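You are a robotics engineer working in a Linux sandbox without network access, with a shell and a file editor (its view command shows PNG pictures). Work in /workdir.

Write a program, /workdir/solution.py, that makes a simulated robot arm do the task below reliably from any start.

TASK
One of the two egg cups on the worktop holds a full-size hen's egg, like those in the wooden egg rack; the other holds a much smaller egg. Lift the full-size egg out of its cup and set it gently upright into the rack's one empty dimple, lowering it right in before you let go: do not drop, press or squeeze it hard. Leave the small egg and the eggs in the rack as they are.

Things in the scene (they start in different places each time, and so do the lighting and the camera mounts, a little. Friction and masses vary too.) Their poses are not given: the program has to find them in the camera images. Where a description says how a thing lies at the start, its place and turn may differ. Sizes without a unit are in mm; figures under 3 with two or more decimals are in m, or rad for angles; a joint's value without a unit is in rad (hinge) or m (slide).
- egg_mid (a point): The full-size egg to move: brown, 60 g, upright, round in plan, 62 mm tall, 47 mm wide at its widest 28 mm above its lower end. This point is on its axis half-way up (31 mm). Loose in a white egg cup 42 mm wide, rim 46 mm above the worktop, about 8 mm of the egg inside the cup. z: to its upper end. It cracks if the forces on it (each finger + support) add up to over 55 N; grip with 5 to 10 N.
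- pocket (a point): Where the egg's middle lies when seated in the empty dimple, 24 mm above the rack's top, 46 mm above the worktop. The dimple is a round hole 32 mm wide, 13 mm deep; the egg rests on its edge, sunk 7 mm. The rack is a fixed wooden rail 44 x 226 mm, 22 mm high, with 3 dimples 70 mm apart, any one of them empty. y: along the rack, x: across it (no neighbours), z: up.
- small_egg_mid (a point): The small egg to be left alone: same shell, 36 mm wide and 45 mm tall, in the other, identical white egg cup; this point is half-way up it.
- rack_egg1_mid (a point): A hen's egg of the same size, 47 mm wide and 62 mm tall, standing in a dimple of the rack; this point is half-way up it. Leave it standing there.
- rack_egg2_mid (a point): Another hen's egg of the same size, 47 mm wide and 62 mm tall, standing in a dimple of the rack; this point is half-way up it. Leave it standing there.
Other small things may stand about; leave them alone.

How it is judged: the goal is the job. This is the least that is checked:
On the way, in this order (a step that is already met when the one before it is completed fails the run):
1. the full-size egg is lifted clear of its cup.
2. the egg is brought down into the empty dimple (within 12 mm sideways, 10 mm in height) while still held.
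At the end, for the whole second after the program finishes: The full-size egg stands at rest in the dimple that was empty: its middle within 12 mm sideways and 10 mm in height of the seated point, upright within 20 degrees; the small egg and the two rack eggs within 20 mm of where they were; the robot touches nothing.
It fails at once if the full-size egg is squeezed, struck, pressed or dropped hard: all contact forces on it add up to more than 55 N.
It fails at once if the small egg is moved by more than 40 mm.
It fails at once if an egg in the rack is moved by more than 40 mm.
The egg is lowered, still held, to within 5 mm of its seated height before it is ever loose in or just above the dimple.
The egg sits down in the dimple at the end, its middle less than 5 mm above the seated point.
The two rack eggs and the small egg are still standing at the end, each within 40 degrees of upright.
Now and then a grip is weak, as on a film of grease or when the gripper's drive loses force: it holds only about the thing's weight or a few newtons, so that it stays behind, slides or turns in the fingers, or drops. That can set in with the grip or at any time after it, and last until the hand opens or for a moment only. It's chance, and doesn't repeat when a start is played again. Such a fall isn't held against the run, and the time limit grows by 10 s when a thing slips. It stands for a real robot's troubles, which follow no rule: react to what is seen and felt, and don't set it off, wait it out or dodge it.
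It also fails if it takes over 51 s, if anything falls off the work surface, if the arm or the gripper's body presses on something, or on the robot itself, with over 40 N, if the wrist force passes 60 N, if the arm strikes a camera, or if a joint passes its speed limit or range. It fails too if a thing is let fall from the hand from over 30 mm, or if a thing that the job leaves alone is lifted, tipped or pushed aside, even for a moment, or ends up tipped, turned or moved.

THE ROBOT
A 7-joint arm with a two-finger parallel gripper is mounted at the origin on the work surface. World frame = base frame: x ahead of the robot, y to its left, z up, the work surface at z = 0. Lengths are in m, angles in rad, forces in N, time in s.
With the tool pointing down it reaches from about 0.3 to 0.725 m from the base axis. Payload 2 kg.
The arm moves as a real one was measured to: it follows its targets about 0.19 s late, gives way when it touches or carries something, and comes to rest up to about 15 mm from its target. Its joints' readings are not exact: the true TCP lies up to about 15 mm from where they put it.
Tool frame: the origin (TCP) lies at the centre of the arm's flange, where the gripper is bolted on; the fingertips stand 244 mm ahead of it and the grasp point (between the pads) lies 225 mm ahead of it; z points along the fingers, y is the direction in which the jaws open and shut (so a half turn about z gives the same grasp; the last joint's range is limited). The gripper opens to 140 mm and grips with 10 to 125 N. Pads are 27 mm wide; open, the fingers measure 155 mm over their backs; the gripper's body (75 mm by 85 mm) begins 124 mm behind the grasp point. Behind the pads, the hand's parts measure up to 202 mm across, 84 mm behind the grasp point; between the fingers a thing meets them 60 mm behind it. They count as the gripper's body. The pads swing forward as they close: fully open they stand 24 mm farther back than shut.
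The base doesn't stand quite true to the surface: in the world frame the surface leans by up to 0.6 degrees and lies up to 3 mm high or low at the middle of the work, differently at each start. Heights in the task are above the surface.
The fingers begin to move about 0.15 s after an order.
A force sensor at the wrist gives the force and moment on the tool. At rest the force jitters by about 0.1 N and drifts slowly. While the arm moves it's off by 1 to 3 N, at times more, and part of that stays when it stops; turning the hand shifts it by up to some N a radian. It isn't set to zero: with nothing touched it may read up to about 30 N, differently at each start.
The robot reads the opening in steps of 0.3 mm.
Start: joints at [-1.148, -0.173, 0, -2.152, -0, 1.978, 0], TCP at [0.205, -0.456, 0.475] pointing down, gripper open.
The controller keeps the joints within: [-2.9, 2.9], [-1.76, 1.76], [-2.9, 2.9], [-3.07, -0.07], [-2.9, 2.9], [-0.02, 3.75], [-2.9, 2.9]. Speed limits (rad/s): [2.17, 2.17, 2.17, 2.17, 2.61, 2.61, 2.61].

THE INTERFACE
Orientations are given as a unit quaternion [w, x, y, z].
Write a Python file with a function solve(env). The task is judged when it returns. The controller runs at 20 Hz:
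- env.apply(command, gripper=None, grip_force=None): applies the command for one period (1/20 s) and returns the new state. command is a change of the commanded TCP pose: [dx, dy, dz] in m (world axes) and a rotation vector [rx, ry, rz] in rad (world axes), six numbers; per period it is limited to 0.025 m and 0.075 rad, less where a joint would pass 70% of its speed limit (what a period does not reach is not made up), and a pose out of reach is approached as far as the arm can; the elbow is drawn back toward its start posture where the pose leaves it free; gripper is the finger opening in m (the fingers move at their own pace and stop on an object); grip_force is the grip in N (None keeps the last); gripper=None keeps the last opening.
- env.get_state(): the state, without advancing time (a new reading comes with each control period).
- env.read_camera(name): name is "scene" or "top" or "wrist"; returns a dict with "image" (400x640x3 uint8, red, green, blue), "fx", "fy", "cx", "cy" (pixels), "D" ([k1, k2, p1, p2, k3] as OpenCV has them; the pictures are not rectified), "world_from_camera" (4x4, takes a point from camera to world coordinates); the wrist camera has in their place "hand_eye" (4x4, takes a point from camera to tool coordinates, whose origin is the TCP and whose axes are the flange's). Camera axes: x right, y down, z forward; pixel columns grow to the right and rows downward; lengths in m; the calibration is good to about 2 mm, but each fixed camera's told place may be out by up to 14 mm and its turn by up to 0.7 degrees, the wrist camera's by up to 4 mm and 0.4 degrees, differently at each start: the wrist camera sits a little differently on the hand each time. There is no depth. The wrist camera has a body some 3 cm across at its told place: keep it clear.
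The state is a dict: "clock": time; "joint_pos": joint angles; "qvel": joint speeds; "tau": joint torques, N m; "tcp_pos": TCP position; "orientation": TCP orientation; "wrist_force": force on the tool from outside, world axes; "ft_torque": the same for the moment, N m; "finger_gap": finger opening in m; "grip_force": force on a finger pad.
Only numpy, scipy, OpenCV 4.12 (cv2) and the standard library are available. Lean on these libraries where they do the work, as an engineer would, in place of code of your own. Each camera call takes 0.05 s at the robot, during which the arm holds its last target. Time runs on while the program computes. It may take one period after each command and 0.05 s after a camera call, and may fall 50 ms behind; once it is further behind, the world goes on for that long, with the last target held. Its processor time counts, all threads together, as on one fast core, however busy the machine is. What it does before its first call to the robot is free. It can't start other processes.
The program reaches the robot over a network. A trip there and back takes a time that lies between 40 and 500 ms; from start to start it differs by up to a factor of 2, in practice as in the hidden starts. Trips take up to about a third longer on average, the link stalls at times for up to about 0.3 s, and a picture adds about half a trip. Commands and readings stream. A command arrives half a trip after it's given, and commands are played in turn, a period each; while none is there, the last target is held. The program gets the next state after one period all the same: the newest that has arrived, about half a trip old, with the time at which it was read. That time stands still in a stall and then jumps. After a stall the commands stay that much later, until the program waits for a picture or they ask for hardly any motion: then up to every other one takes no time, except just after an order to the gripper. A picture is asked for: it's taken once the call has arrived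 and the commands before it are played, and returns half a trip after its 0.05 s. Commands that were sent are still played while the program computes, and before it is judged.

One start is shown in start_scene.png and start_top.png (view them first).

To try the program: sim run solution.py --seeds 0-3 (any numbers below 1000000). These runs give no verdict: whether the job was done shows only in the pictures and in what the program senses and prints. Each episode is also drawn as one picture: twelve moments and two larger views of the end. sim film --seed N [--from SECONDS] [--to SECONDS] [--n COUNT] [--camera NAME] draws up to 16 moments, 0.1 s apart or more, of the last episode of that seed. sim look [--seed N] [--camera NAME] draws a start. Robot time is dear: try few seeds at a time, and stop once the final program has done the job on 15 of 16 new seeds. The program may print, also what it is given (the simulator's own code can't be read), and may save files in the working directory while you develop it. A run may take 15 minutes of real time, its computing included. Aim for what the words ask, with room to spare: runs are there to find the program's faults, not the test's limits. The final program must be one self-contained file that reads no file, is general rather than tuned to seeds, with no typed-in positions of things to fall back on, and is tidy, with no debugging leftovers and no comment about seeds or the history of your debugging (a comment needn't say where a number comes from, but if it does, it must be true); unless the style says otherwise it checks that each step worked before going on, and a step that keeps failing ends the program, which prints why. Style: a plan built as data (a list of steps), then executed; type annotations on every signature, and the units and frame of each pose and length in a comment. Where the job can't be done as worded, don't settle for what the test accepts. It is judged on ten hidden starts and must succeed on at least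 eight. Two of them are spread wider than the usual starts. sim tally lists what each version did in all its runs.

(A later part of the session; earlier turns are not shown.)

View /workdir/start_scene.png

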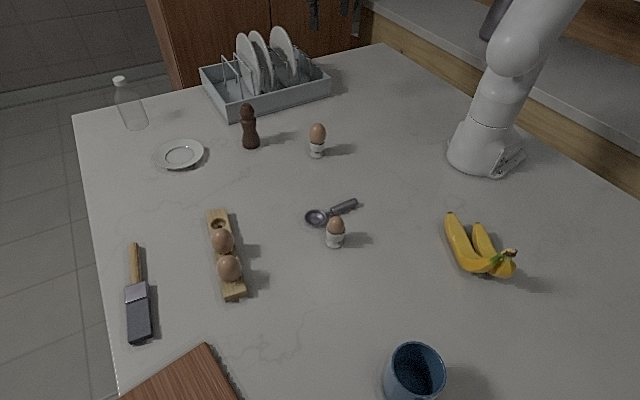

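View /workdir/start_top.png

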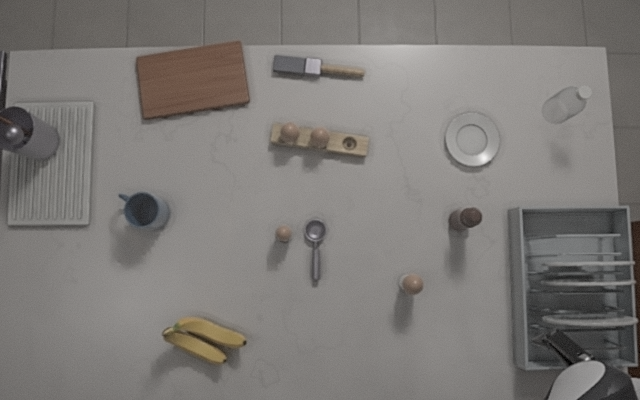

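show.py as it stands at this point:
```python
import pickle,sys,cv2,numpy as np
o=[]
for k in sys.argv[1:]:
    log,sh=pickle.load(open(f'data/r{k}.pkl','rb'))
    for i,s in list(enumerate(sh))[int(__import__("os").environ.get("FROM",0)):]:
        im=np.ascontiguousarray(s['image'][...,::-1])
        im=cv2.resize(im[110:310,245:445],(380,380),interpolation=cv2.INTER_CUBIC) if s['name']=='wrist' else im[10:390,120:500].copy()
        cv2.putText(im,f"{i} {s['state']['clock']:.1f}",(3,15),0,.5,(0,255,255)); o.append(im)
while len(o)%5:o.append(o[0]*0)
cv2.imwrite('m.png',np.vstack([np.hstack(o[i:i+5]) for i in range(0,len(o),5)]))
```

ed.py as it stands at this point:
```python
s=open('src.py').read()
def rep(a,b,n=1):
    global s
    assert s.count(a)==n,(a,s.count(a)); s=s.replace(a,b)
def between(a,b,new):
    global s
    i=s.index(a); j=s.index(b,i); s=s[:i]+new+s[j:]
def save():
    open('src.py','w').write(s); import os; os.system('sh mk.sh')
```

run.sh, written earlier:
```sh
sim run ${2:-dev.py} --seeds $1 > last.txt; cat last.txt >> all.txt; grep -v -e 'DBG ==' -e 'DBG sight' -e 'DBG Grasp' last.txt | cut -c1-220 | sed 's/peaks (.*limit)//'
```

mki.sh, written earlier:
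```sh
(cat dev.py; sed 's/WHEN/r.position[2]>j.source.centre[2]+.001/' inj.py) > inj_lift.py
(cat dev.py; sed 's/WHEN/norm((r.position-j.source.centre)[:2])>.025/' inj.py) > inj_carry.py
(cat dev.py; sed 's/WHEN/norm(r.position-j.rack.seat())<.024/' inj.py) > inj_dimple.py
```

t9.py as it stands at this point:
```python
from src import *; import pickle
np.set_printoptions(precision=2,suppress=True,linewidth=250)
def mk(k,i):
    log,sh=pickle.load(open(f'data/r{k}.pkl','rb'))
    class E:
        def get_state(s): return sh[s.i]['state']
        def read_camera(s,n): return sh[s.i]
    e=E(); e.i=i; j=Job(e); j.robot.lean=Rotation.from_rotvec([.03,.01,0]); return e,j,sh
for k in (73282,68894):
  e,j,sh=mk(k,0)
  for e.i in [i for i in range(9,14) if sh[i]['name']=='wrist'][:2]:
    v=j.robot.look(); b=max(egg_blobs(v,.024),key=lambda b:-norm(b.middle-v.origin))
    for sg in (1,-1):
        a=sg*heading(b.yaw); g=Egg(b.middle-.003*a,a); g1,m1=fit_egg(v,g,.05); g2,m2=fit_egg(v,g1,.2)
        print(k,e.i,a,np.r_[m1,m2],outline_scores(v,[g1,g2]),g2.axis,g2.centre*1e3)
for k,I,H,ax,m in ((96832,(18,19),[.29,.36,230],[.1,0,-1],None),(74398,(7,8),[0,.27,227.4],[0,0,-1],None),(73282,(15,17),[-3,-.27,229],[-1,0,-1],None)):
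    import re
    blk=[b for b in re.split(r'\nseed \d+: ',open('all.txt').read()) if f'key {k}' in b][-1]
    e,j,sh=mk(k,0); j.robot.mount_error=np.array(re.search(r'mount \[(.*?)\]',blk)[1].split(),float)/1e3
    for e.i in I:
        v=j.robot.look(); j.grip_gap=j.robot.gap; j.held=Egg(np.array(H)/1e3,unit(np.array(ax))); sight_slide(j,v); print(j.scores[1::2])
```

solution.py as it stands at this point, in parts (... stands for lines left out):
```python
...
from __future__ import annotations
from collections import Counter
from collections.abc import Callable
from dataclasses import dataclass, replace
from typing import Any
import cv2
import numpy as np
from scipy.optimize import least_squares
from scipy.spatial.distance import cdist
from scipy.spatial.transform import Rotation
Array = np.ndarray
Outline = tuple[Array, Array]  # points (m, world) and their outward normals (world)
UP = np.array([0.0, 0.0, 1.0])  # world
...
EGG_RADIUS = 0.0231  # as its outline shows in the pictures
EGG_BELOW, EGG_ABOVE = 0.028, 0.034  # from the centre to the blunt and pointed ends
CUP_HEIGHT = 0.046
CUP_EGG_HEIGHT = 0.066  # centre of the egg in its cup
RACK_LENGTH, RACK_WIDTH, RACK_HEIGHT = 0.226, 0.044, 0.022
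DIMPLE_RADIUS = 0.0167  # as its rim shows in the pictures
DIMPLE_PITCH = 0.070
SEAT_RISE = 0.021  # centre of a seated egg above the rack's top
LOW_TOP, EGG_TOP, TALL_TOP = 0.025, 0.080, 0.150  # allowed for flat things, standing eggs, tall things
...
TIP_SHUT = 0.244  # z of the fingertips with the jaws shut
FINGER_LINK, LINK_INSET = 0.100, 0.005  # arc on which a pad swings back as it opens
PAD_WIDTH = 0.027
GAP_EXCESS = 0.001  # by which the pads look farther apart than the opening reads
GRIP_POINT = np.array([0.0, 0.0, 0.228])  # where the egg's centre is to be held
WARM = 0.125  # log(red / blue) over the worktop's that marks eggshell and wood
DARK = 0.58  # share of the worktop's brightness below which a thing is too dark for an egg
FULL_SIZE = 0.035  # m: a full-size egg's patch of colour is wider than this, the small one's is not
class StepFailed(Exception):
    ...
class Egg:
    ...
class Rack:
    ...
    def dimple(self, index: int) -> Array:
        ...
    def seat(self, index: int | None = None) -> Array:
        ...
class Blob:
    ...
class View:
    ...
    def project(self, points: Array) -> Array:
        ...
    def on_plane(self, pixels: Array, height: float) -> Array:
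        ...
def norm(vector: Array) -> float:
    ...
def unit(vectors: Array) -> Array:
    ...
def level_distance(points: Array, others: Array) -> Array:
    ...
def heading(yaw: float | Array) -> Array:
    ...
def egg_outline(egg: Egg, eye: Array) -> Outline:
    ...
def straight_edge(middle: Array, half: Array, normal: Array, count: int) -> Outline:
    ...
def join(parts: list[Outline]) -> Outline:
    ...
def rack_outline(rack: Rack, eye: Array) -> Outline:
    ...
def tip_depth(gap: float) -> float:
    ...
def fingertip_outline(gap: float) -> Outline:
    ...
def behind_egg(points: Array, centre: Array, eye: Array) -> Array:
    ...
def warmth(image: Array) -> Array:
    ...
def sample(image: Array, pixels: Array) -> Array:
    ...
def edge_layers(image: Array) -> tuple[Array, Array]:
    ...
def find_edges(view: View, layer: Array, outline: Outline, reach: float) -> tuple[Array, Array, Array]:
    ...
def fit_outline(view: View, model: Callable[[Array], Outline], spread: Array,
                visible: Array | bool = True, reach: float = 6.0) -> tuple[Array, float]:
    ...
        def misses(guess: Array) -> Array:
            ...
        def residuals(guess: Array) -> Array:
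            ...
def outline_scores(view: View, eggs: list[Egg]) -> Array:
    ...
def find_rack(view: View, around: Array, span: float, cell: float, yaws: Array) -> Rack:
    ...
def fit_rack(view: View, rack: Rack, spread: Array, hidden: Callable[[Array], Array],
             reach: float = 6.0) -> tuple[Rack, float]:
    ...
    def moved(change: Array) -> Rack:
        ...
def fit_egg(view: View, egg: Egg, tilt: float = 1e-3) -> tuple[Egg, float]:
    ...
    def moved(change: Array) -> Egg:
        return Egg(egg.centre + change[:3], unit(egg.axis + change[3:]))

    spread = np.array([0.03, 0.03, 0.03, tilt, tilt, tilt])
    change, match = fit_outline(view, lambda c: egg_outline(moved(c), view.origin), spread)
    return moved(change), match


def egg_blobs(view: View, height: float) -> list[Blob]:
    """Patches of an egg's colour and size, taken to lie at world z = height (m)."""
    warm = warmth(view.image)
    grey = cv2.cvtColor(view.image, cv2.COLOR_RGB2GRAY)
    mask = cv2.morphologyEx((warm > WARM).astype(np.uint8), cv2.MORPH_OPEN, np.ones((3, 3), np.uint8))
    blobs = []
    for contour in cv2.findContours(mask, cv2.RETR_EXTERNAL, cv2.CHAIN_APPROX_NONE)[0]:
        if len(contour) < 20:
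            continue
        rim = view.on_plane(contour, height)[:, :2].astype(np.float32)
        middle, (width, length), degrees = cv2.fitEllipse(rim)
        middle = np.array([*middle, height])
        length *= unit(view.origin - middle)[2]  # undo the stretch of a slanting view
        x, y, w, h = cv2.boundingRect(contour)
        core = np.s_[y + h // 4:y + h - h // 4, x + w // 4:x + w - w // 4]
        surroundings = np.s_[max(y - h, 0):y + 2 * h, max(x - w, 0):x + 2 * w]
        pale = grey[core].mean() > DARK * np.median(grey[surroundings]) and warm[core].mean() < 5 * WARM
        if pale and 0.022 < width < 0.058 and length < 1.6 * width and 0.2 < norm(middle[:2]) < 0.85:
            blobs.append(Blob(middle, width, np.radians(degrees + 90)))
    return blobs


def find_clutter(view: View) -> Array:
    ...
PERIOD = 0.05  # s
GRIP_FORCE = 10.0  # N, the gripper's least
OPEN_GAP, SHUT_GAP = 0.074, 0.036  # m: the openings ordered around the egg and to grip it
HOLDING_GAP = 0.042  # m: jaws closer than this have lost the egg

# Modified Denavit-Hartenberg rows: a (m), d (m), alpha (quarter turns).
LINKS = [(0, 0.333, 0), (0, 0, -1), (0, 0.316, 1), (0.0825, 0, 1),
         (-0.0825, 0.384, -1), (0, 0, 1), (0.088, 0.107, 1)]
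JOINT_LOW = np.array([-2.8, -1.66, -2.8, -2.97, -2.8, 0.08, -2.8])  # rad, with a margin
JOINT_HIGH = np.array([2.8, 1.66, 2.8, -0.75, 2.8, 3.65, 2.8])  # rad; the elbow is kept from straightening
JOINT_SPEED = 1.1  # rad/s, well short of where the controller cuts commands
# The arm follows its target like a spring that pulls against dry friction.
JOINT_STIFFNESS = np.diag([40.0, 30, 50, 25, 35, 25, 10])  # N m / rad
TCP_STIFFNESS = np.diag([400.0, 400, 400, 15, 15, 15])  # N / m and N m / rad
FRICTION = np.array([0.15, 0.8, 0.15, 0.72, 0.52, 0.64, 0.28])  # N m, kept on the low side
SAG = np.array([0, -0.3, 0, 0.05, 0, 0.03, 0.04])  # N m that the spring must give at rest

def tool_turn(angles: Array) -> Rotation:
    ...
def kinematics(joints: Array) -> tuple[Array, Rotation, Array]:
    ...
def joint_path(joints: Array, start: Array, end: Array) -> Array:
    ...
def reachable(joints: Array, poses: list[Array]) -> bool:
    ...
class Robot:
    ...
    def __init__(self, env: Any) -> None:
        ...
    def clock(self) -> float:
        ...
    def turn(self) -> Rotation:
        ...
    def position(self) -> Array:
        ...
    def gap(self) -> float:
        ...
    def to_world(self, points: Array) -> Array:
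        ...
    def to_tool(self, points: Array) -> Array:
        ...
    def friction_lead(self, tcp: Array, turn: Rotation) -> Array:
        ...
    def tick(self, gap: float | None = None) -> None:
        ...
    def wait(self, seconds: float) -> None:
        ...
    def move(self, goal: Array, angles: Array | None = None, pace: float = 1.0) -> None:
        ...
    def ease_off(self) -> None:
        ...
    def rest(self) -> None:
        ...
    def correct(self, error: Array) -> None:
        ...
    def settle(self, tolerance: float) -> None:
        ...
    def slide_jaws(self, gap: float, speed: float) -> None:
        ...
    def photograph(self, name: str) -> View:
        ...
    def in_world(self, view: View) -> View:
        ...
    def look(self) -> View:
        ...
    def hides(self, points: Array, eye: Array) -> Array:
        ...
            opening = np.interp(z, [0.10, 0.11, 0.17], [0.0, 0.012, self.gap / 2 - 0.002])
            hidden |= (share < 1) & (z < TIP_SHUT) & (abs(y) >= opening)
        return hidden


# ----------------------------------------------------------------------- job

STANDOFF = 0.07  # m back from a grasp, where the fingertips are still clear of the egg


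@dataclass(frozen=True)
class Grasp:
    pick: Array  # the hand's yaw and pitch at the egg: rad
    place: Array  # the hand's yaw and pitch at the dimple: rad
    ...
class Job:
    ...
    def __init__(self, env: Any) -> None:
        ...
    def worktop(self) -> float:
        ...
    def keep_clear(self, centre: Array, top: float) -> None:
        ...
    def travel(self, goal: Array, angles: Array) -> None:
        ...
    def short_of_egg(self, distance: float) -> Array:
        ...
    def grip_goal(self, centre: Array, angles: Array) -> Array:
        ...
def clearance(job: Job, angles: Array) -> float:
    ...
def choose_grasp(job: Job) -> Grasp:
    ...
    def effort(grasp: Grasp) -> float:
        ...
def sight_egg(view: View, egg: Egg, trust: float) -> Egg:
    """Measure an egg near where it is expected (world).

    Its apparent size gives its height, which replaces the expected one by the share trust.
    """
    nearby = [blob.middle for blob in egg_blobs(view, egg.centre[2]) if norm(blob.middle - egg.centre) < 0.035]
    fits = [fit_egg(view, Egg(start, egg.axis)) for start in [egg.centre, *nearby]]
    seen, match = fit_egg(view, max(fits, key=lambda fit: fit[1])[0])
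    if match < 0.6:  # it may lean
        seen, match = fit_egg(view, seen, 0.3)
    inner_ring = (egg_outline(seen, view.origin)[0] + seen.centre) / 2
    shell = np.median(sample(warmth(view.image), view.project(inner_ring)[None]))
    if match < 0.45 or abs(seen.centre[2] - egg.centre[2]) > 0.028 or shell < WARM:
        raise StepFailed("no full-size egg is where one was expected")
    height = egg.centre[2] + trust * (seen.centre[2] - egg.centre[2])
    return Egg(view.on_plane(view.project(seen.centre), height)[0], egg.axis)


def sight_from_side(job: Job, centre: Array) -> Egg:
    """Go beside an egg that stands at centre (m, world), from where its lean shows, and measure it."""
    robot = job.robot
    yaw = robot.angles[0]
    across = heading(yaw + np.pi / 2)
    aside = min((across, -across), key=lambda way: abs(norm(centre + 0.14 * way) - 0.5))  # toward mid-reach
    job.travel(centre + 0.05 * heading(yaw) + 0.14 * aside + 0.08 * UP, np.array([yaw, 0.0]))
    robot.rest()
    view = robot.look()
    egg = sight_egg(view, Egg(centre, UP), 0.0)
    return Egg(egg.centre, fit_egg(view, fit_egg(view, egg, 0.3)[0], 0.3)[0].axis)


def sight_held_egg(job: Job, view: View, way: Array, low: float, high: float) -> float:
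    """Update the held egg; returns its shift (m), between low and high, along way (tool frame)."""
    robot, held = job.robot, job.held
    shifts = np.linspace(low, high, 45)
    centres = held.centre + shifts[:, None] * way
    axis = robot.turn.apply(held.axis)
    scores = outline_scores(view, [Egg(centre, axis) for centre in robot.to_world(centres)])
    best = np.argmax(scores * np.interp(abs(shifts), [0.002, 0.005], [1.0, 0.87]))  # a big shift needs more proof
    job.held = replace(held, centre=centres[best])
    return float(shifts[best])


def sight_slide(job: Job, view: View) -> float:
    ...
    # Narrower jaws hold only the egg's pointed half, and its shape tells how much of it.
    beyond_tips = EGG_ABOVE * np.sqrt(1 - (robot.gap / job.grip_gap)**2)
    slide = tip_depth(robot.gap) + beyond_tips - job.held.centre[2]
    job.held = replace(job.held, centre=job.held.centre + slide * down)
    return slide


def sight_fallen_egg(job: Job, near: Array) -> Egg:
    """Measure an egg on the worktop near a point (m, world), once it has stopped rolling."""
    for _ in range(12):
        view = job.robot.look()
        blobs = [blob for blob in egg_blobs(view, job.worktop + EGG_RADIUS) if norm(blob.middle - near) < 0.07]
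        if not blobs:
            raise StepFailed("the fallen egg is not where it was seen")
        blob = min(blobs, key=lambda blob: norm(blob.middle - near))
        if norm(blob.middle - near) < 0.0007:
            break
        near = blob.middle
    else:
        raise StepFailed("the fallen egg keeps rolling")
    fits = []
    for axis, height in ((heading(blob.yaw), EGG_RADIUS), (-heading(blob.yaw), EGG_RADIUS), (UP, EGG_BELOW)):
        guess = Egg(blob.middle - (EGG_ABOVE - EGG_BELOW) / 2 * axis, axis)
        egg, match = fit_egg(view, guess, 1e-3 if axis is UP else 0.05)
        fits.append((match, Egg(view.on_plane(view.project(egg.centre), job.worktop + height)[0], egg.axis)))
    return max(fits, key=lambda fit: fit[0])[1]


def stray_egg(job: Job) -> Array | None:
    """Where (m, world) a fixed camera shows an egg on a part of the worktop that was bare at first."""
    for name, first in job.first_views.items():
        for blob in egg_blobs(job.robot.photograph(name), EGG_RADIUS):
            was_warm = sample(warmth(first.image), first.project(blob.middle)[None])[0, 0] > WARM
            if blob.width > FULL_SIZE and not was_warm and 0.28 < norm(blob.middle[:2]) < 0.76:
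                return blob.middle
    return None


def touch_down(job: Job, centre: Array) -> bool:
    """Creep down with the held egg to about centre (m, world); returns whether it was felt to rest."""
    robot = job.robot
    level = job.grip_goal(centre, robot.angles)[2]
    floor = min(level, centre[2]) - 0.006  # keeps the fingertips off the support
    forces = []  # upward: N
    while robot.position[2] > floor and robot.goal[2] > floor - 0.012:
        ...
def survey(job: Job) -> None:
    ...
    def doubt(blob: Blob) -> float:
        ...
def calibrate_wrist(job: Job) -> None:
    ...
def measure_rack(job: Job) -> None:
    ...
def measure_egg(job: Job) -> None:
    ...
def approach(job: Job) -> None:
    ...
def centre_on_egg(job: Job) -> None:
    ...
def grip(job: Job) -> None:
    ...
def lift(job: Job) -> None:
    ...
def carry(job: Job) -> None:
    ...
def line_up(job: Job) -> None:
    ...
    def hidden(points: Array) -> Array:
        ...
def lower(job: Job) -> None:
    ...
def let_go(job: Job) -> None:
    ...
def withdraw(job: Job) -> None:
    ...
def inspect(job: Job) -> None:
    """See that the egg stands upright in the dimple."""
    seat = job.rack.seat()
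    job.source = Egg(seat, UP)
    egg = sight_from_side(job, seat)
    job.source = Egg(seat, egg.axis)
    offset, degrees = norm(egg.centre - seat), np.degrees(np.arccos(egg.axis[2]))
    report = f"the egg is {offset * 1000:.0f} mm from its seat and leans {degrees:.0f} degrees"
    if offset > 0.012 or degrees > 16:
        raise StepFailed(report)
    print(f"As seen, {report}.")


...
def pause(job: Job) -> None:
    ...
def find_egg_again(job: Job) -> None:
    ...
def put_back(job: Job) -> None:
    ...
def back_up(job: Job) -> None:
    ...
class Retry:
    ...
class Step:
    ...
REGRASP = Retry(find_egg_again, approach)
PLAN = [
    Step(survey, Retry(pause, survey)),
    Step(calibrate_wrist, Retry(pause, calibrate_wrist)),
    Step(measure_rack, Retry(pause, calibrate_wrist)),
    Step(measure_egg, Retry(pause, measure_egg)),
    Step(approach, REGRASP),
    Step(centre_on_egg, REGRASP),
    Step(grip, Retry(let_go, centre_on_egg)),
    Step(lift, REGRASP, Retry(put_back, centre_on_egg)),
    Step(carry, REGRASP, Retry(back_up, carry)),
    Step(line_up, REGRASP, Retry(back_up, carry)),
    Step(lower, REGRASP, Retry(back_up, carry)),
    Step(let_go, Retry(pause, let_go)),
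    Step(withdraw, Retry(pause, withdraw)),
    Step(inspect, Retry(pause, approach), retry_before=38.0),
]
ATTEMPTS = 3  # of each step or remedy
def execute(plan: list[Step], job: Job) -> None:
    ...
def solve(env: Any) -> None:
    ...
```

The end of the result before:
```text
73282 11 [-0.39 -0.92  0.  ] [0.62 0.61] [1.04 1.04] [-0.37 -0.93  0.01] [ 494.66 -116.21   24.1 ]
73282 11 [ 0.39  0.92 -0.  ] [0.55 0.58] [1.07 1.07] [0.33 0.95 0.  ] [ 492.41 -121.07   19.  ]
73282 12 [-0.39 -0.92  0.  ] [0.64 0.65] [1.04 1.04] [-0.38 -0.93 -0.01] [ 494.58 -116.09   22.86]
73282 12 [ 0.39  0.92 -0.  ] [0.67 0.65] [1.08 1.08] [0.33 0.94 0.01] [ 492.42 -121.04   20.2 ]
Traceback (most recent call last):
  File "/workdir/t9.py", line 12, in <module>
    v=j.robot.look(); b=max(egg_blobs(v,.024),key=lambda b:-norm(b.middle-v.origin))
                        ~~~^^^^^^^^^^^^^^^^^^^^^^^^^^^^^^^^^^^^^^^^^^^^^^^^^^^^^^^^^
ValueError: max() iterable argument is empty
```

```bash
cd /workdir; sed -i "s/if sh\[i\]\['name'\]=='wrist'\]\[:2\]/if sh[i]['name']=='wrist'][:(2 if k==73282 else 1)]/" t9.py; python3 t9.py; FROM=9 python3 show.py 68894
```

View /workdir/m.png

```text
73282 11 [-0.39 -0.92  0.  ] [0.62 0.61] [1.04 1.04] [-0.37 -0.93  0.01] [ 494.66 -116.21   24.1 ]
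73282 11 [ 0.39  0.92 -0.  ] [0.55 0.58] [1.07 1.07] [0.33 0.95 0.  ] [ 492.41 -121.07   19.  ]
73282 12 [-0.39 -0.92  0.  ] [0.64 0.65] [1.04 1.04] [-0.38 -0.93 -0.01] [ 494.58 -116.09   22.86]
73282 12 [ 0.39  0.92 -0.  ] [0.67 0.65] [1.08 1.08] [0.33 0.94 0.01] [ 492.42 -121.04   20.2 ]
Traceback (most recent call last):
  File "/workdir/t9.py", line 12, in <module>
    v=j.robot.look(); b=max(egg_blobs(v,.024),key=lambda b:-norm(b.middle-v.origin))
                        ~~~^^^^^^^^^^^^^^^^^^^^^^^^^^^^^^^^^^^^^^^^^^^^^^^^^^^^^^^^^
ValueError: max() iterable argument is empty
```

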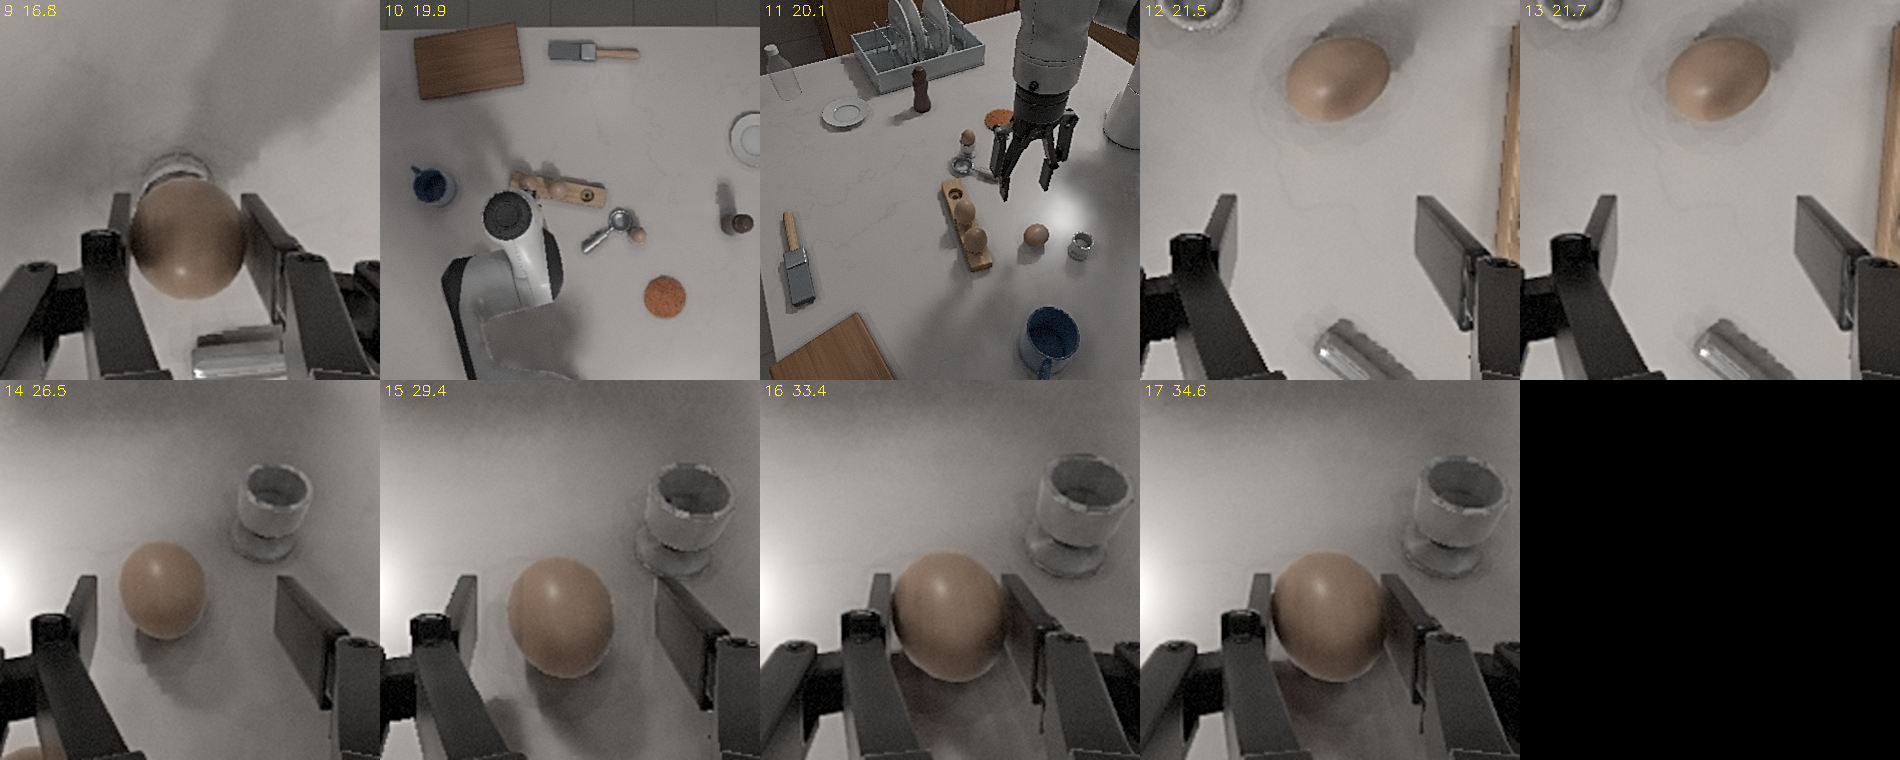

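```bash
cd /workdir; python3 - <<'E'
from ed import *
between("    fits = []\n    for axis, height","def stray_egg",'''    poses = []  # lying with its point either way, or standing
    for axis, tilt in ((heading(blob.yaw), 0.05), (-heading(blob.yaw), 0.05), (UP, 1e-3)):
        poses.append(fit_egg(view, Egg(blob.middle - (EGG_ABOVE - EGG_BELOW) / 2 * axis, axis), tilt)[0])
    egg = poses[np.argmax(outline_scores(view, poses))]
    print("DBG fallen",outline_scores(view, poses),egg)
    height = job.worktop + (EGG_BELOW if egg.axis[2] > 0.5 else EGG_RADIUS)
    return Egg(view.on_plane(view.project(egg.centre), height)[0], egg.axis)


''')
rep("abs(seen.centre[2] - egg.centre[2]) > 0.028","abs(seen.centre[2] - egg.centre[2]) > 0.035")
save()
t=open('t9.py').read(); a=t.index('for k in (73282'); b=t.index('for k,I,H')
open('t9.py','w').write(t[:a]+'''for k,i,p in ((73282,11,[.49,-.12]),(73282,12,[.49,-.12]),(68894,12,[.43,.16]),(68894,13,[.43,.16]),(40562,10,[.5,-.05]),(40562,11,[.5,-.05])):
    e,j,sh=mk(k,i); j.rack=Rack(np.array([0,0,.023]),0,0); sight_fallen_egg(j,np.r_[p,.023])
'''+t[b:])
E
python3 t9.py
```

```text
DBG fallen [1.04 1.06 0.83] Egg(centre=array([ 0.49, -0.12,  0.02]), axis=array([ 0.36,  0.93, -0.  ]))
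DBG fallen [1.04 1.08 0.84] Egg(centre=array([ 0.49, -0.12,  0.02]), axis=array([ 0.36,  0.93, -0.  ]))
DBG fallen [1.2  1.29 0.78] Egg(centre=array([0.44, 0.16, 0.01]), axis=array([ 0.99,  0.14, -0.  ]))
DBG fallen [1.19 1.27 0.79] Egg(centre=array([0.44, 0.16, 0.01]), axis=array([ 0.99,  0.14, -0.  ]))
DBG fallen [0.8  0.68 1.  ] Egg(centre=array([ 0.5 , -0.05,  0.03]), axis=array([-0., -0.,  1.]))
DBG fallen [0.81 0.8  1.07] Egg(centre=array([ 0.5 , -0.05,  0.02]), axis=array([ 0., -0.,  1.]))
DBG held 1.6 [  0.66   0.36 231.55] 10.4 46.1
[0.63 0.7  0.74 0.78 0.8  0.83 0.86 0.86 0.86 0.85 0.84 0.85 0.86 0.86 0.85 0.83 0.82 0.8  0.77 0.75 0.72 0.7 ]
DBG held 0.0 [  0.3    0.36 230.04] 10.3 46.1
[0.62 0.69 0.76 0.8  0.82 0.82 0.84 0.84 0.83 0.83 0.83 0.84 0.85 0.84 0.83 0.81 0.79 0.77 0.75 0.73 0.7  0.68]
DBG held 0.0 [  0.     0.27 227.45] 10.4 45.8
[0.48 0.56 0.64 0.75 0.93 1.13 1.19 1.16 1.   0.86 0.72 0.59 0.53 0.51 0.5  0.5  0.49 0.48 0.45 0.42 0.38 0.36]
DBG held 14.7 [  0.07   0.3  242.13] 11.9 45.5
[0.27 0.29 0.3  0.31 0.33 0.37 0.41 0.46 0.51 0.56 0.63 0.72 0.85 0.97 1.07 1.16 1.16 1.06 0.93 0.78 0.65 0.56]
DBG held 0.0 [ -3.03  -0.27 229.03] 10.4 45.8
[0.39 0.44 0.49 0.58 0.89 0.98 1.04 0.81 0.54 0.39 0.34 0.32 0.3  0.34 0.36 0.33 0.32 0.28 0.32 0.3  0.27 0.24]
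DBG held 3.9 [ -0.11  -0.16 231.63] 10.4 45.8
[0.31 0.34 0.36 0.43 0.47 0.5  0.57 0.63 0.79 0.86 0.68 0.6  0.59 0.57 0.57 0.55 0.5  0.47 0.46 0.44 0.42 0.42]
```

```bash
cd /workdir; sh mki.sh; F='DBG (mount|rack|at|\[)|survey|calibrate|measure_rack|DBG == .* (grip|lift|lower|withdraw)'; sh run.sh 17 inj_dimple.py "$F"; sh run.sh 8,11 inj_carry.py "$F"
```

```text
seed 17: ran (46.57 s, 0.93 s of it while the program computed)
  : {'wrist_N': 2.93, 'joint_speed': 0.39}
  printed:
    DBG == 6.5 measure_egg
    DBG sight 0.893188751552683 [-1.31  0.61 -6.86] [ 412.56 -165.41   70.01] 0.259125
    DBG == 9.5 approach
    DBG Grasp(pick=array([-1.64, -0.  ]), place=array([-1.64,  0.  ]), hold=array([0.  , 0.  , 0.23]))
    DBG == 10.9 centre_on_egg
    DBG sight 0.8492135057141631 [ 1.33 -0.33 -2.29] [ 411.12 -163.26   70.01] 0.25978553
    DBG held -0.4 [ -0.59   0.   227.26] 10.5 45.8
    DBG held 0.4 [ -0.59   0.41 227.26] 10.5 45.8
    DBG held 0.0 [ -0.59   0.41 227.31] 10.5 45.8
    DBG == 15.3 carry
    INJECT 19.55 [ 0.67 -0.2   0.08]
    DBG == 19.9 line_up
    DBG pinched 0.030539917769966562 0.04108
    DBG lineup 0.41147308431569846 [ 1.    0.33 -0.  ]
    20.2 s: line_up failed: the egg slipped out of the fingers.
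    DBG == 20.2 find_egg_again
    DBG sight 0.876414251694052 [-1.57 -2.05  2.02] [ 667.42 -202.97   47.01] 0.2534563
    DBG == 23.2 approach
    DBG Grasp(pick=array([-0.72, -0.13]), place=array([-1.64,  0.2 ]), hold=array([0.  , 0.  , 0.23]))
    DBG sight 0.817042349688272 [-0.85 -3.4   3.51] [ 667.42 -202.97   47.01] 0.25456977
    DBG == 28.0 centre_on_egg
    DBG sight 0.8679318914934391 [0.36 0.37 2.02] [ 666.95 -206.46   47.01] 0.2517518
    DBG held -0.2 [  0.25   0.   231.32] 10.6 45.8
    DBG held 0.7 [  0.25   0.73 231.32] 10.6 45.8
    DBG held 0.8 [  0.35   0.73 232.13] 10.5 45.8
    DBG == 31.9 carry
    DBG == 36.5 line_up
    DBG held -0.7 [  0.49   0.73 231.42] 10.5 45.8
    DBG lineup 0.48112953579143863 [ 0.17  0.99 -0.  ]
    DBG touch [0.65 0.84 3.12] 1.6291767213267692
    DBG == 40.3 let_go
    DBG == 43.1 inspect
    DBG sight 0.8815157017126618 [-3.19 -2.74  1.86] [ 667.59 -201.98   47.01] 0.25285345
    DBG inspect [-2.25 -2.9  -0.  ] [-0.03 -0.06  1.  ] 3.7671596892070656
    As seen, the egg is 4 mm from its seat and leans 4 degrees.
    45.1 s: the egg stands in the rack.
    key 96832
seed 17 drawn, picture: /workdir/pics/film_25_17.png
1 run
seed 8: ran (49.6 s, 0.96 s of it while the program computed)
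  : {'wrist_N': 2.88, 'joint_speed': 0.39}
  printed:
    DBG == 7.7 measure_egg
    DBG sight 0.8335251798334488 [-4.84 -3.05 -4.95] [ 443.65 -258.48   68.2 ] 0.26877272
    DBG == 10.3 approach
    DBG Grasp(pick=array([-1.46, -0.  ]), place=array([-1.46,  0.  ]), hold=array([0.  , 0.  , 0.23]))
    DBG == 11.9 centre_on_egg
    DBG sight 0.7414593844194323 [ 1.04 -0.77 -1.04] [ 438.56 -260.42   68.2 ] 0.26885957
    DBG held 0.2 [  0.87   0.   226.53] 10.3 45.8
    DBG held 0.4 [  0.87   0.41 226.53] 10.3 45.8
    DBG held 0.0 [  0.87   0.41 226.57] 10.3 45.8
    DBG == 16.0 carry
    INJECT 17.3917 [ 0.44 -0.26  0.13]
    18.0 s: carry failed: the egg slipped out of the fingers.
    DBG == 18.0 find_egg_again
    DBG fallen [1.06 1.08 0.83] Egg(centre=array([ 0.47, -0.17,  0.02]), axis=array([ 0.39,  0.92, -0.  ]))
    DBG == 20.7 approach
    DBG Grasp(pick=array([-1.98,  1.1 ]), place=array([-1.46, -0.47]), hold=array([0.  , 0.  , 0.23]))
    DBG sight 0.8607133514472868 [ 3.49 -3.89 -2.24] [ 470.9  -172.95   25.3 ] 0.25756824
    DBG == 29.0 centre_on_egg
    DBG sight 0.7874461631566776 [-1.96 -4.16  0.78] [ 477.29 -168.7    25.3 ] 0.2683167
    DBG held 0.5 [  1.41   0.   232.51] 10.7 45.8
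    DBG held 0.5 [  1.41   0.45 232.51] 10.7 45.8
    DBG held 0.0 [  1.37   0.45 232.53] 10.7 45.8
    DBG == 32.9 carry
    DBG == 39.7 line_up
    DBG held 1.6 [  2.09   0.45 233.94] 10.7 45.8
    DBG lineup 0.6268893349055094 [-4.27 -4.22 -0.19]
    DBG touch [ 1.12 -1.05 -5.3 ] 1.8429009179459097
    DBG == 43.5 let_go
    DBG == 46.2 inspect
    DBG sight 0.8399651708610253 [2.94 0.97 2.99] [588.3   98.68  45.01] 0.26309556
    DBG inspect [ 4.58  1.04 -0.  ] [-0.03 -0.54  0.84] 32.57732672722157
    48.1 s: inspect failed: the egg is 5 mm from its seat and leans 33 degrees.
    Giving up, with no tries or time left: the egg is 5 mm from its seat and leans 33 degrees.
    key 73282
seed 11: ran (59.65 s, 1.38 s of it while the program computed)
  : {'wrist_N': 2.12, 'joint_speed': 0.4}
  printed:
    DBG == 7.3 measure_egg
    DBG sight 0.8989521958667042 [ 1.76  6.   -8.64] [370.58 215.08  65.72] 0.27918386
    DBG == 10.2 approach
    DBG Grasp(pick=array([-1.77, -0.  ]), place=array([-1.77,  0.  ]), hold=array([0.  , 0.  , 0.23]))
    DBG sight 0.8749588539926649 [ 0.61 -1.41 -6.24] [372.32 222.89  65.72] 0.27842274
    DBG == 12.8 centre_on_egg
    DBG sight 0.8005792157365721 [-0.76 -0.31 -2.4 ] [372.93 223.01  65.72] 0.26930043
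    DBG held -0.2 [ -0.09   0.   227.62] 10.5 45.8
    DBG held 0.4 [ -0.09   0.36 227.62] 10.5 45.8
    DBG held -0.7 [ -0.09   0.37 226.9 ] 10.5 45.8
    DBG == 17.7 carry
    INJECT 19.225 [0.38 0.22 0.13]
    19.9 s: carry failed: the egg slipped out of the fingers.
    DBG == 19.9 find_egg_again
    DBG fallen [1.33 1.3  0.76] Egg(centre=array([0.43, 0.14, 0.02]), axis=array([-0.6,  0.8, -0. ]))
    DBG == 25.6 approach
    DBG Grasp(pick=array([-0.93,  0.79]), place=array([-1.77, -0.79]), hold=array([0.  , 0.  , 0.23]))
    DBG sight 0.712639196331703 [ 0.86  6.55 -3.37] [434.   142.55  22.82] 0.2522679
    DBG == 31.0 centre_on_egg
    DBG sight 0.6462115036395517 [ 3.1  -5.59 -2.76] [431.39 152.96  22.82] 0.26138788
    35.1 s: grip failed: a poor grip, 46 mm wide with 2.5 N.
    DBG == 35.1 let_go
    DBG == 36.3 centre_on_egg
    DBG sight 0.6908622714774262 [0.17 4.02 2.47] [433.49 148.5   20.89] 0.2594525
    DBG held -2.0 [ -2.8    0.   233.28] 10.7 45.8
    DBG held -0.1 [ -2.8   -0.14 233.28] 10.7 45.8
    DBG held 1.6 [ -3.92  -0.13 234.41] 10.7 45.8
    DBG == 40.1 carry
    DBG == 48.1 line_up
    DBG held 1.6 [ -2.79  -0.13 235.53] 11.4 45.8
    DBG lineup 0.49708543682637957 [-8.01 -4.07 -2.59]
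    DBG touch [0.81 2.06 2.14] 1.6831429371276574
    DBG == 52.1 let_go
    DBG == 55.1 inspect
    DBG sight 0.450020185150539 [ -3.06  -5.77 -16.47] [521.43 -20.28  40.13] 0.3297158
    DBG inspect [-10.81  -3.06   0.  ] [-0.44 -0.65  0.62] 51.472966911303565
    58.1 s: inspect failed: the egg is 11 mm from its seat and leans 51 degrees.
    Giving up, with no tries or time left: the egg is 11 mm from its seat and leans 51 degrees.
    key 68894
seed 8 drawn, picture: /workdir/pics/film_27_8.png
seed 11 drawn, picture: /workdir/pics/film_27_11.png
2 run
```

```bash
cd /workdir; FROM=11 python3 show.py 73282 68894; python3 -c "
import cv2,numpy as np,pickle
o=[cv2.resize(pickle.load(open(f'data/r{k}.pkl','rb'))[1][-1]['image'][60:220,380:600,::-1],(950,690),interpolation=2) for k in (73282,68894)]
cv2.imwrite('m.png',np.vstack([cv2.imread('m.png'),np.hstack(o)]))"
```

View /workdir/m.png

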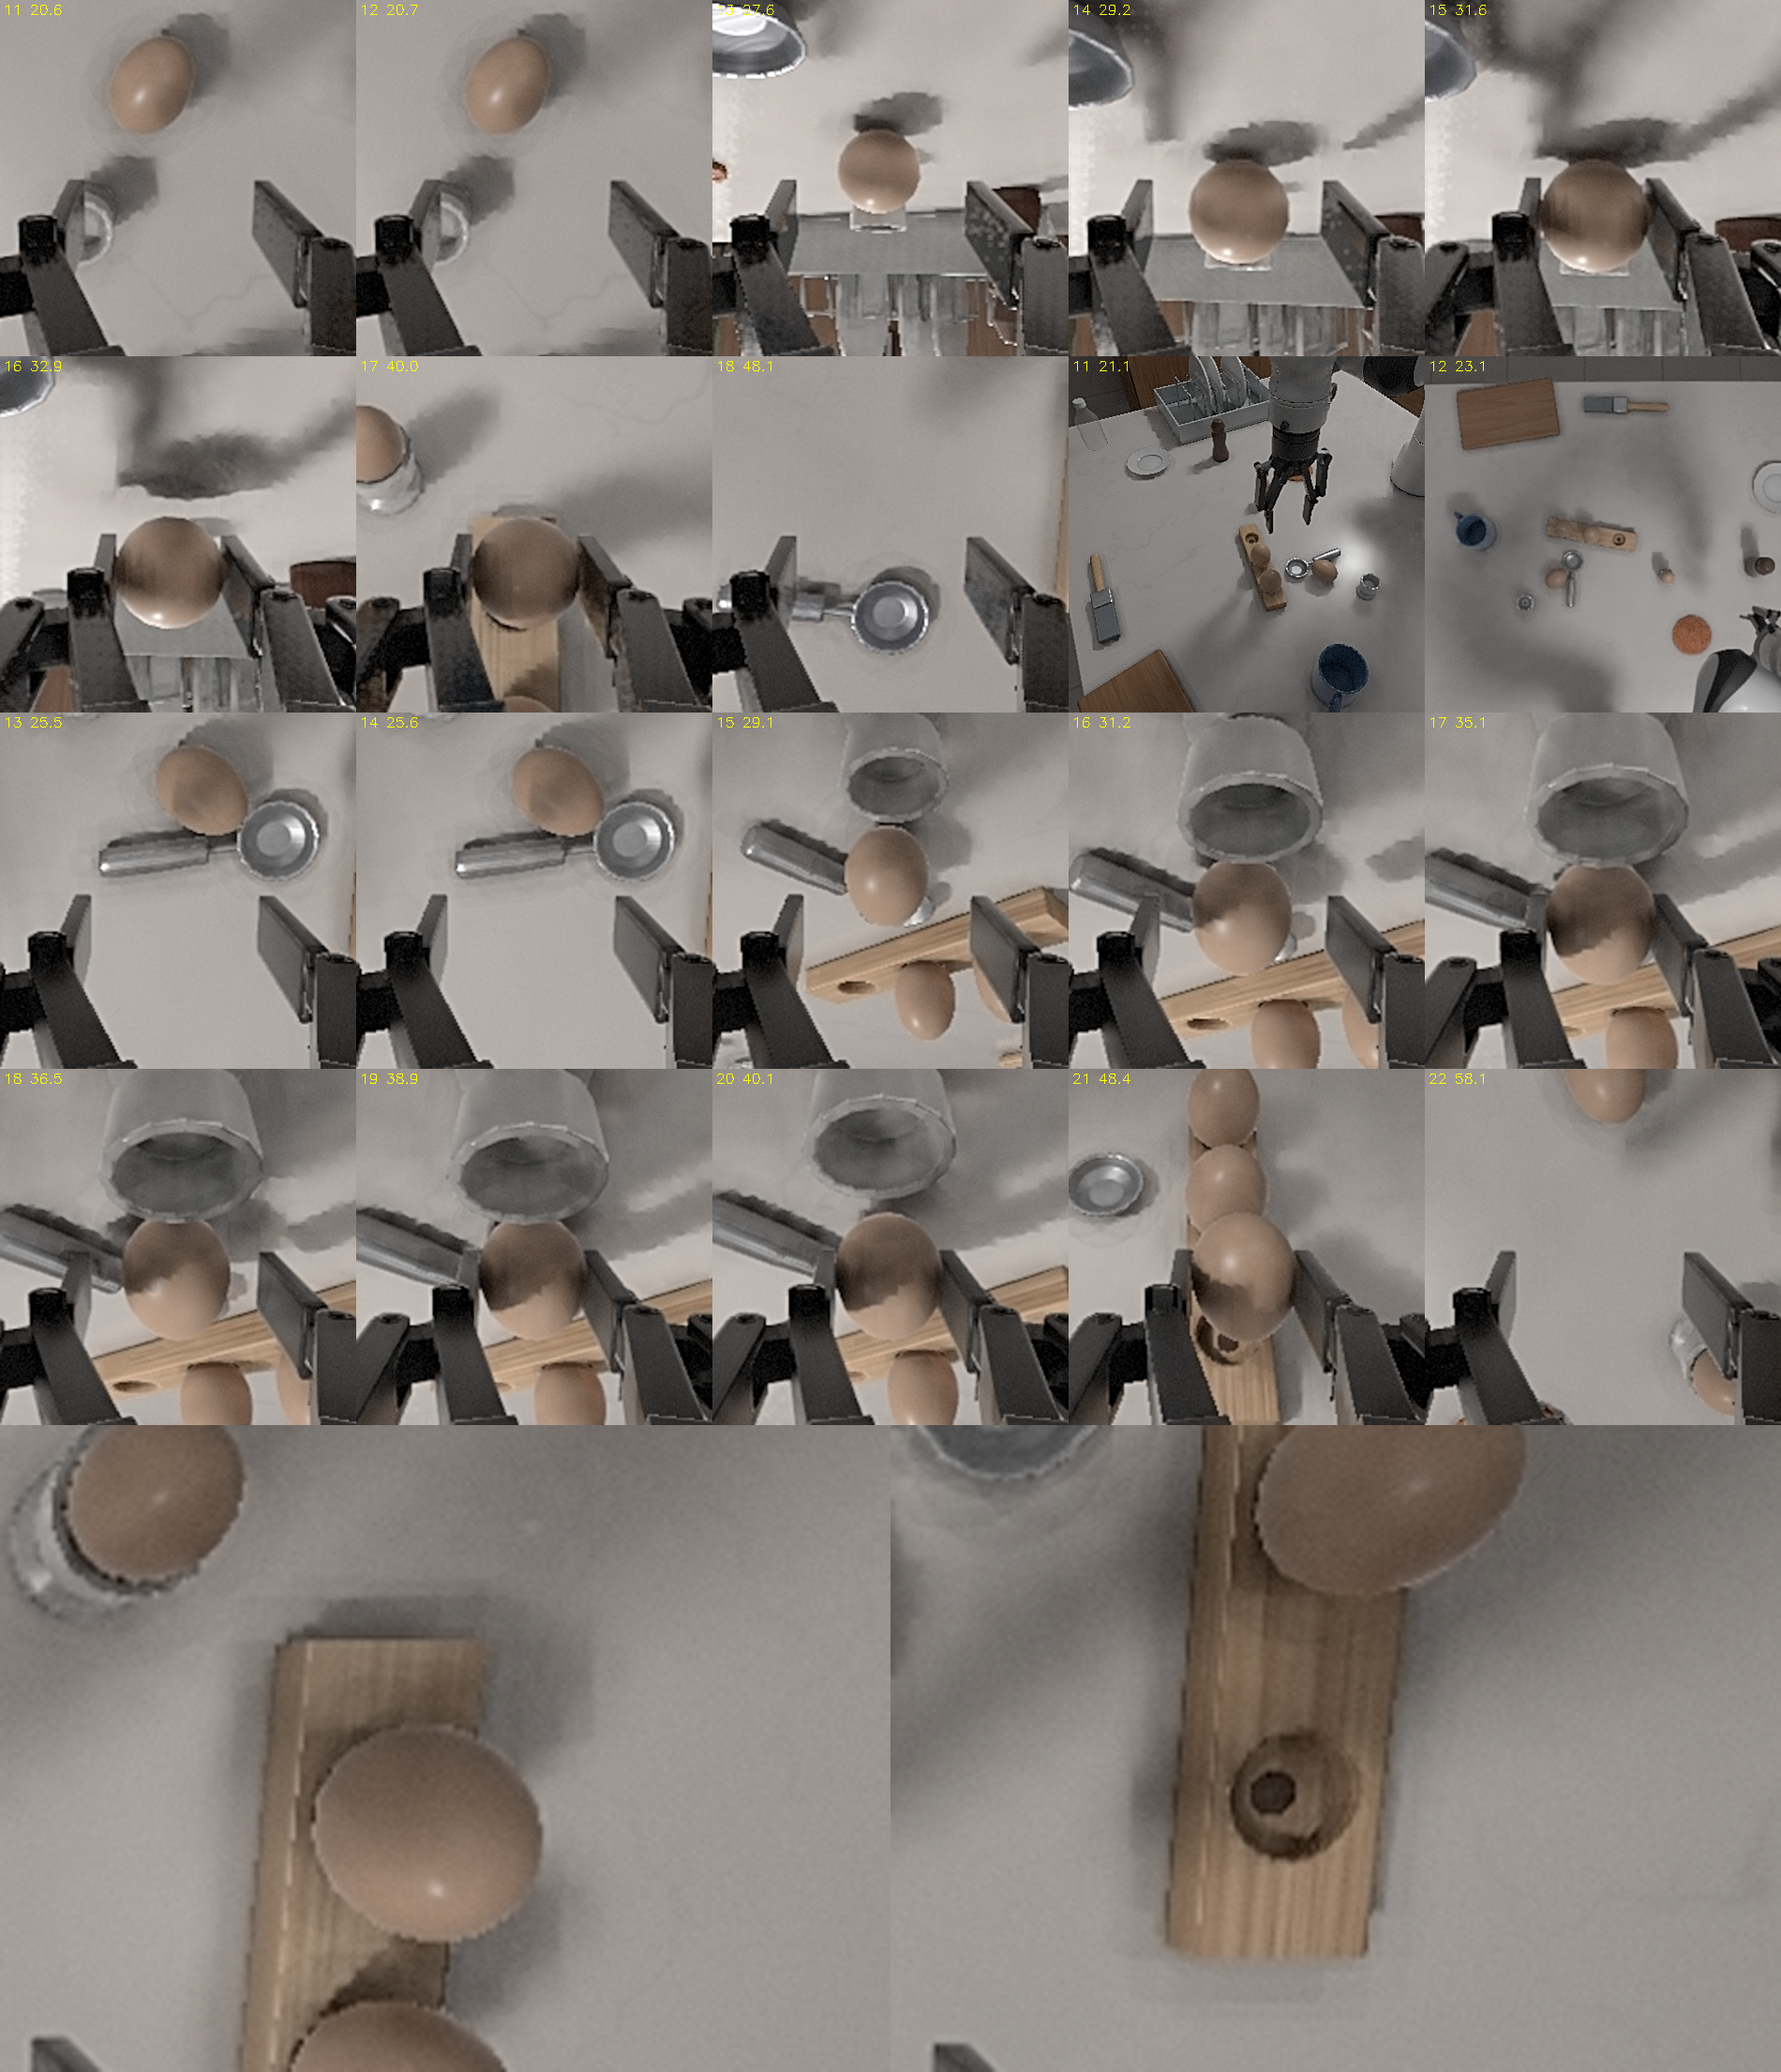

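```bash
cd /workdir; python3 - <<'E'
from ed import *
between("def sight_from_side","def sight_held_egg",'''def look_from_side(job: Job, centre: Array) -> View:
    """Go beside an egg at centre (m, world), from where its lean shows, and take a picture."""
    robot = job.robot
    yaw = robot.angles[0]
    across = 0.14 * heading(yaw + np.pi / 2)
    aside = min((centre + across, centre - across), key=lambda place: abs(norm(place) - MID_REACH))
    goal = aside + 0.05 * heading(yaw)
    job.travel(np.r_[goal[:2], max(centre[2] + 0.08, EGG_TOP + 0.04)], np.array([yaw, 0.0]))
    robot.rest()
    return robot.look()


def sight_standing_egg(job: Job, centre: Array) -> Egg:
    """Measure an egg that stands at about centre (m, world), with its lean."""
    view = look_from_side(job, centre)
    egg = sight_egg(view, Egg(centre, UP), 0.0)
    return Egg(egg.centre, fit_leaning_egg(view, [egg]).axis)


''')
rep("def egg_blobs(",'''def fit_leaning_egg(view: View, guesses: list[Egg]) -> Egg:
    """The best fit, with the axis left free, from some guesses at an egg (world)."""
    fits = [fit_egg(view, fit_egg(view, guess, 0.3)[0], 0.3)[0] for guess in guesses]
    return fits[np.argmax(outline_scores(view, fits))]


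def common_axis(views: list[View], eggs: list[Egg]) -> Array:
    """The rising axis (world) that best agrees with how an egg, fitted in each view, is drawn out."""
    yaw, rise = np.radians(np.mgrid[0:360:3, 0:91:3].reshape(2, -1))
    axes = np.cos(rise)[:, None] * heading(yaw) + np.sin(rise)[:, None] * UP
    misfit = np.zeros(len(axes))
    for view, egg in zip(views, eggs):
        sight = unit(egg.centre - view.origin)
        tried, seen = np.cross(axes, sight), np.cross(egg.axis, sight)
        misfit += np.sum((tried[:, :, None] * tried[:, None] - np.outer(seen, seen))**2, axis=(1, 2))
    return axes[np.argmin(misfit)]


def egg_blobs(''')
between("def sight_fallen_egg","def stray_egg",'''def sight_fallen_egg(job: Job, near: Array) -> Egg:
    """Measure an egg on the worktop near a point (m, world), once it has stopped rolling.

    It comes to rest with its point raised, so two views tell its ends apart.
    """
    def patch(view: View) -> Blob:
        blobs = [blob for blob in egg_blobs(view, job.worktop + EGG_RADIUS) if norm(blob.middle - near) < 0.07]
        if not blobs:
            raise StepFailed("the fallen egg is not where it was seen")
        return min(blobs, key=lambda blob: norm(blob.middle - near))

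    for _ in range(12):
        above = job.robot.look()
        blob = patch(above)
        if norm(blob.middle - near) < 0.0007:
            break
        near = blob.middle
    else:
        raise StepFailed("the fallen egg keeps rolling")
    views = [above, look_from_side(job, near)]
    axes = [UP, *(unit(0.5 * UP + way * heading(blob.yaw)) for way in (-1, 1))]
    eggs = []
    for view in views:
        middle = patch(view).middle
        eggs.append(fit_leaning_egg(view, [Egg(middle - (EGG_ABOVE - EGG_BELOW) / 2 * axis, axis) for axis in axes]))
    axis = common_axis(views, eggs)
    print("DBG fallen",eggs,axis)
    egg, _ = fit_egg(above, Egg(eggs[0].centre, axis))
    height = job.worktop + EGG_RADIUS + (EGG_BELOW - EGG_RADIUS) * axis[2]**2
    return Egg(above.on_plane(above.project(egg.centre), height)[0], axis)


''')
rep("sight_from_side(","sight_standing_egg(",2)
rep("STANDOFF = 0.07","MID_REACH = 0.5  # m from the base\nSTANDOFF = 0.07")
rep("match < 0.45 or abs","match < 0.52 or abs")
rep("JOINT_SPEED = 1.1  # rad/s, well short","JOINT_SPEED = 1.25  # rad/s, short")
save()
E
sh mki.sh; F='DBG (mount|rack|at|held|\[)|survey|calibrate|measure_rack|DBG == .* (grip|lift|lower|withdraw)'; sh run.sh 8,6 inj_carry.py "$F"
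```

```text
seed 8: ran (48.29 s, 1.23 s of it while the program computed)
  : {'wrist_N': 3.4, 'joint_speed': 0.44}
  printed:
    DBG == 7.2 measure_egg
    DBG sight 0.806787378109139 [-4.6  -3.22 -5.36] [ 443.48 -258.42   68.4 ] 0.2704972
    DBG == 9.8 approach
    DBG Grasp(pick=array([-1.46, -0.  ]), place=array([-1.46,  0.  ]), hold=array([0.  , 0.  , 0.23]))
    DBG == 11.3 centre_on_egg
    DBG sight 0.7600487205539561 [ 1.09 -0.24  0.63] [ 438.6  -260.44   68.4 ] 0.261471
    DBG == 15.3 carry
    INJECT 16.6833 [ 0.44 -0.26  0.13]
    17.2 s: carry failed: the egg slipped out of the fingers.
    DBG == 17.2 find_egg_again
    DBG fallen [Egg(centre=array([ 0.5 , -0.11,  0.02]), axis=array([-0.35, -0.84,  0.42])), Egg(centre=array([ 0.49, -0.12,  0.03]), axis=array([0.26, 0.86, 0.44]))] [0.28 0.87 0.41]
    DBG == 21.4 approach
    DBG Grasp(pick=array([-1.88,  0.81]), place=array([-1.46, -0.35]), hold=array([0.  , 0.  , 0.23]))
    DBG sight 0.8228685252308826 [ 6.08  1.07 -5.12] [ 494.27 -117.42   26.31] 0.26455638
    DBG == 28.8 centre_on_egg
    DBG sight 0.7371882860656549 [-3.26 -7.67 -1.99] [ 502.31 -108.38   26.31] 0.2738482
    DBG == 32.9 carry
    DBG == 37.9 line_up
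    DBG lineup 0.7873186251235365 [-2.42 -3.71 -0.29]
    DBG touch [ 0.43 -0.39 -3.18] 1.8014560416578131
    DBG == 42.1 let_go
    DBG == 45.2 inspect
    DBG sight 0.8178995801592889 [3.1  3.24 0.17] [590.15  99.28  45.11] 0.25780207
    DBG inspect [3.19 3.24 0.  ] [-0.03 -0.04  1.  ] 2.6285444702871383
    As seen, the egg is 5 mm from its seat and leans 3 degrees.
    46.8 s: the egg stands in the rack.
    key 73282
seed 6: stopped at 51.00 s: out of time (51.0 s, 1.14 s of it while the program computed)
  : {'wrist_N': 2.62, 'joint_speed': 0.44}
  printed:
    DBG == 7.3 measure_egg
    DBG sight 0.8519381698531252 [-3.39 -3.24 -3.39] [457.15 -87.15  67.54] 0.29784173
    DBG == 10.0 approach
    DBG Grasp(pick=array([-1.63, -0.  ]), place=array([-1.63,  0.  ]), hold=array([0.  , 0.  , 0.23]))
    DBG == 11.5 centre_on_egg
    DBG sight 0.7529795285057965 [ 0.16 -0.18  2.62] [453.67 -89.59  67.54] 0.30741358
    DBG == 15.8 carry
    INJECT 17.25 [ 0.46 -0.09  0.13]
    17.9 s: carry failed: the egg slipped out of the fingers.
    DBG == 17.9 find_egg_again
    DBG fallen [Egg(centre=array([ 0.53, -0.05,  0.02]), axis=array([0.83, 0.53, 0.17])), Egg(centre=array([ 0.53, -0.05,  0.03]), axis=array([0.78, 0.47, 0.42]))] [0.84 0.48 0.26]
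    DBG == 22.8 approach
    DBG Grasp(pick=array([ 0.52, -0.65]), place=array([1.52, 0.65]), hold=array([0.  , 0.  , 0.23]))
    DBG sight 0.6962776580268141 [-2.41 -4.42 -7.68] [524.99 -46.58  24.97] 0.32102865
    DBG == 30.5 centre_on_egg
    DBG sight 0.7312318864811085 [-1.91 -0.2  -3.23] [525.74 -49.99  24.97] 0.31602317
    DBG == 35.3 carry
    DBG == 41.7 line_up
    DBG lineup 0.32089679169338425 [-3.6  -6.86 -1.4 ]
    DBG touch [ 0.17  2.77 -2.32] 1.7718425807823104
    DBG == 46.2 let_go
    DBG == 49.0 inspect
    key 36276
seed 6 drawn, picture: /workdir/pics/film_29_6.png
seed 8 drawn, picture: /workdir/pics/film_29_8.png
2 run
```

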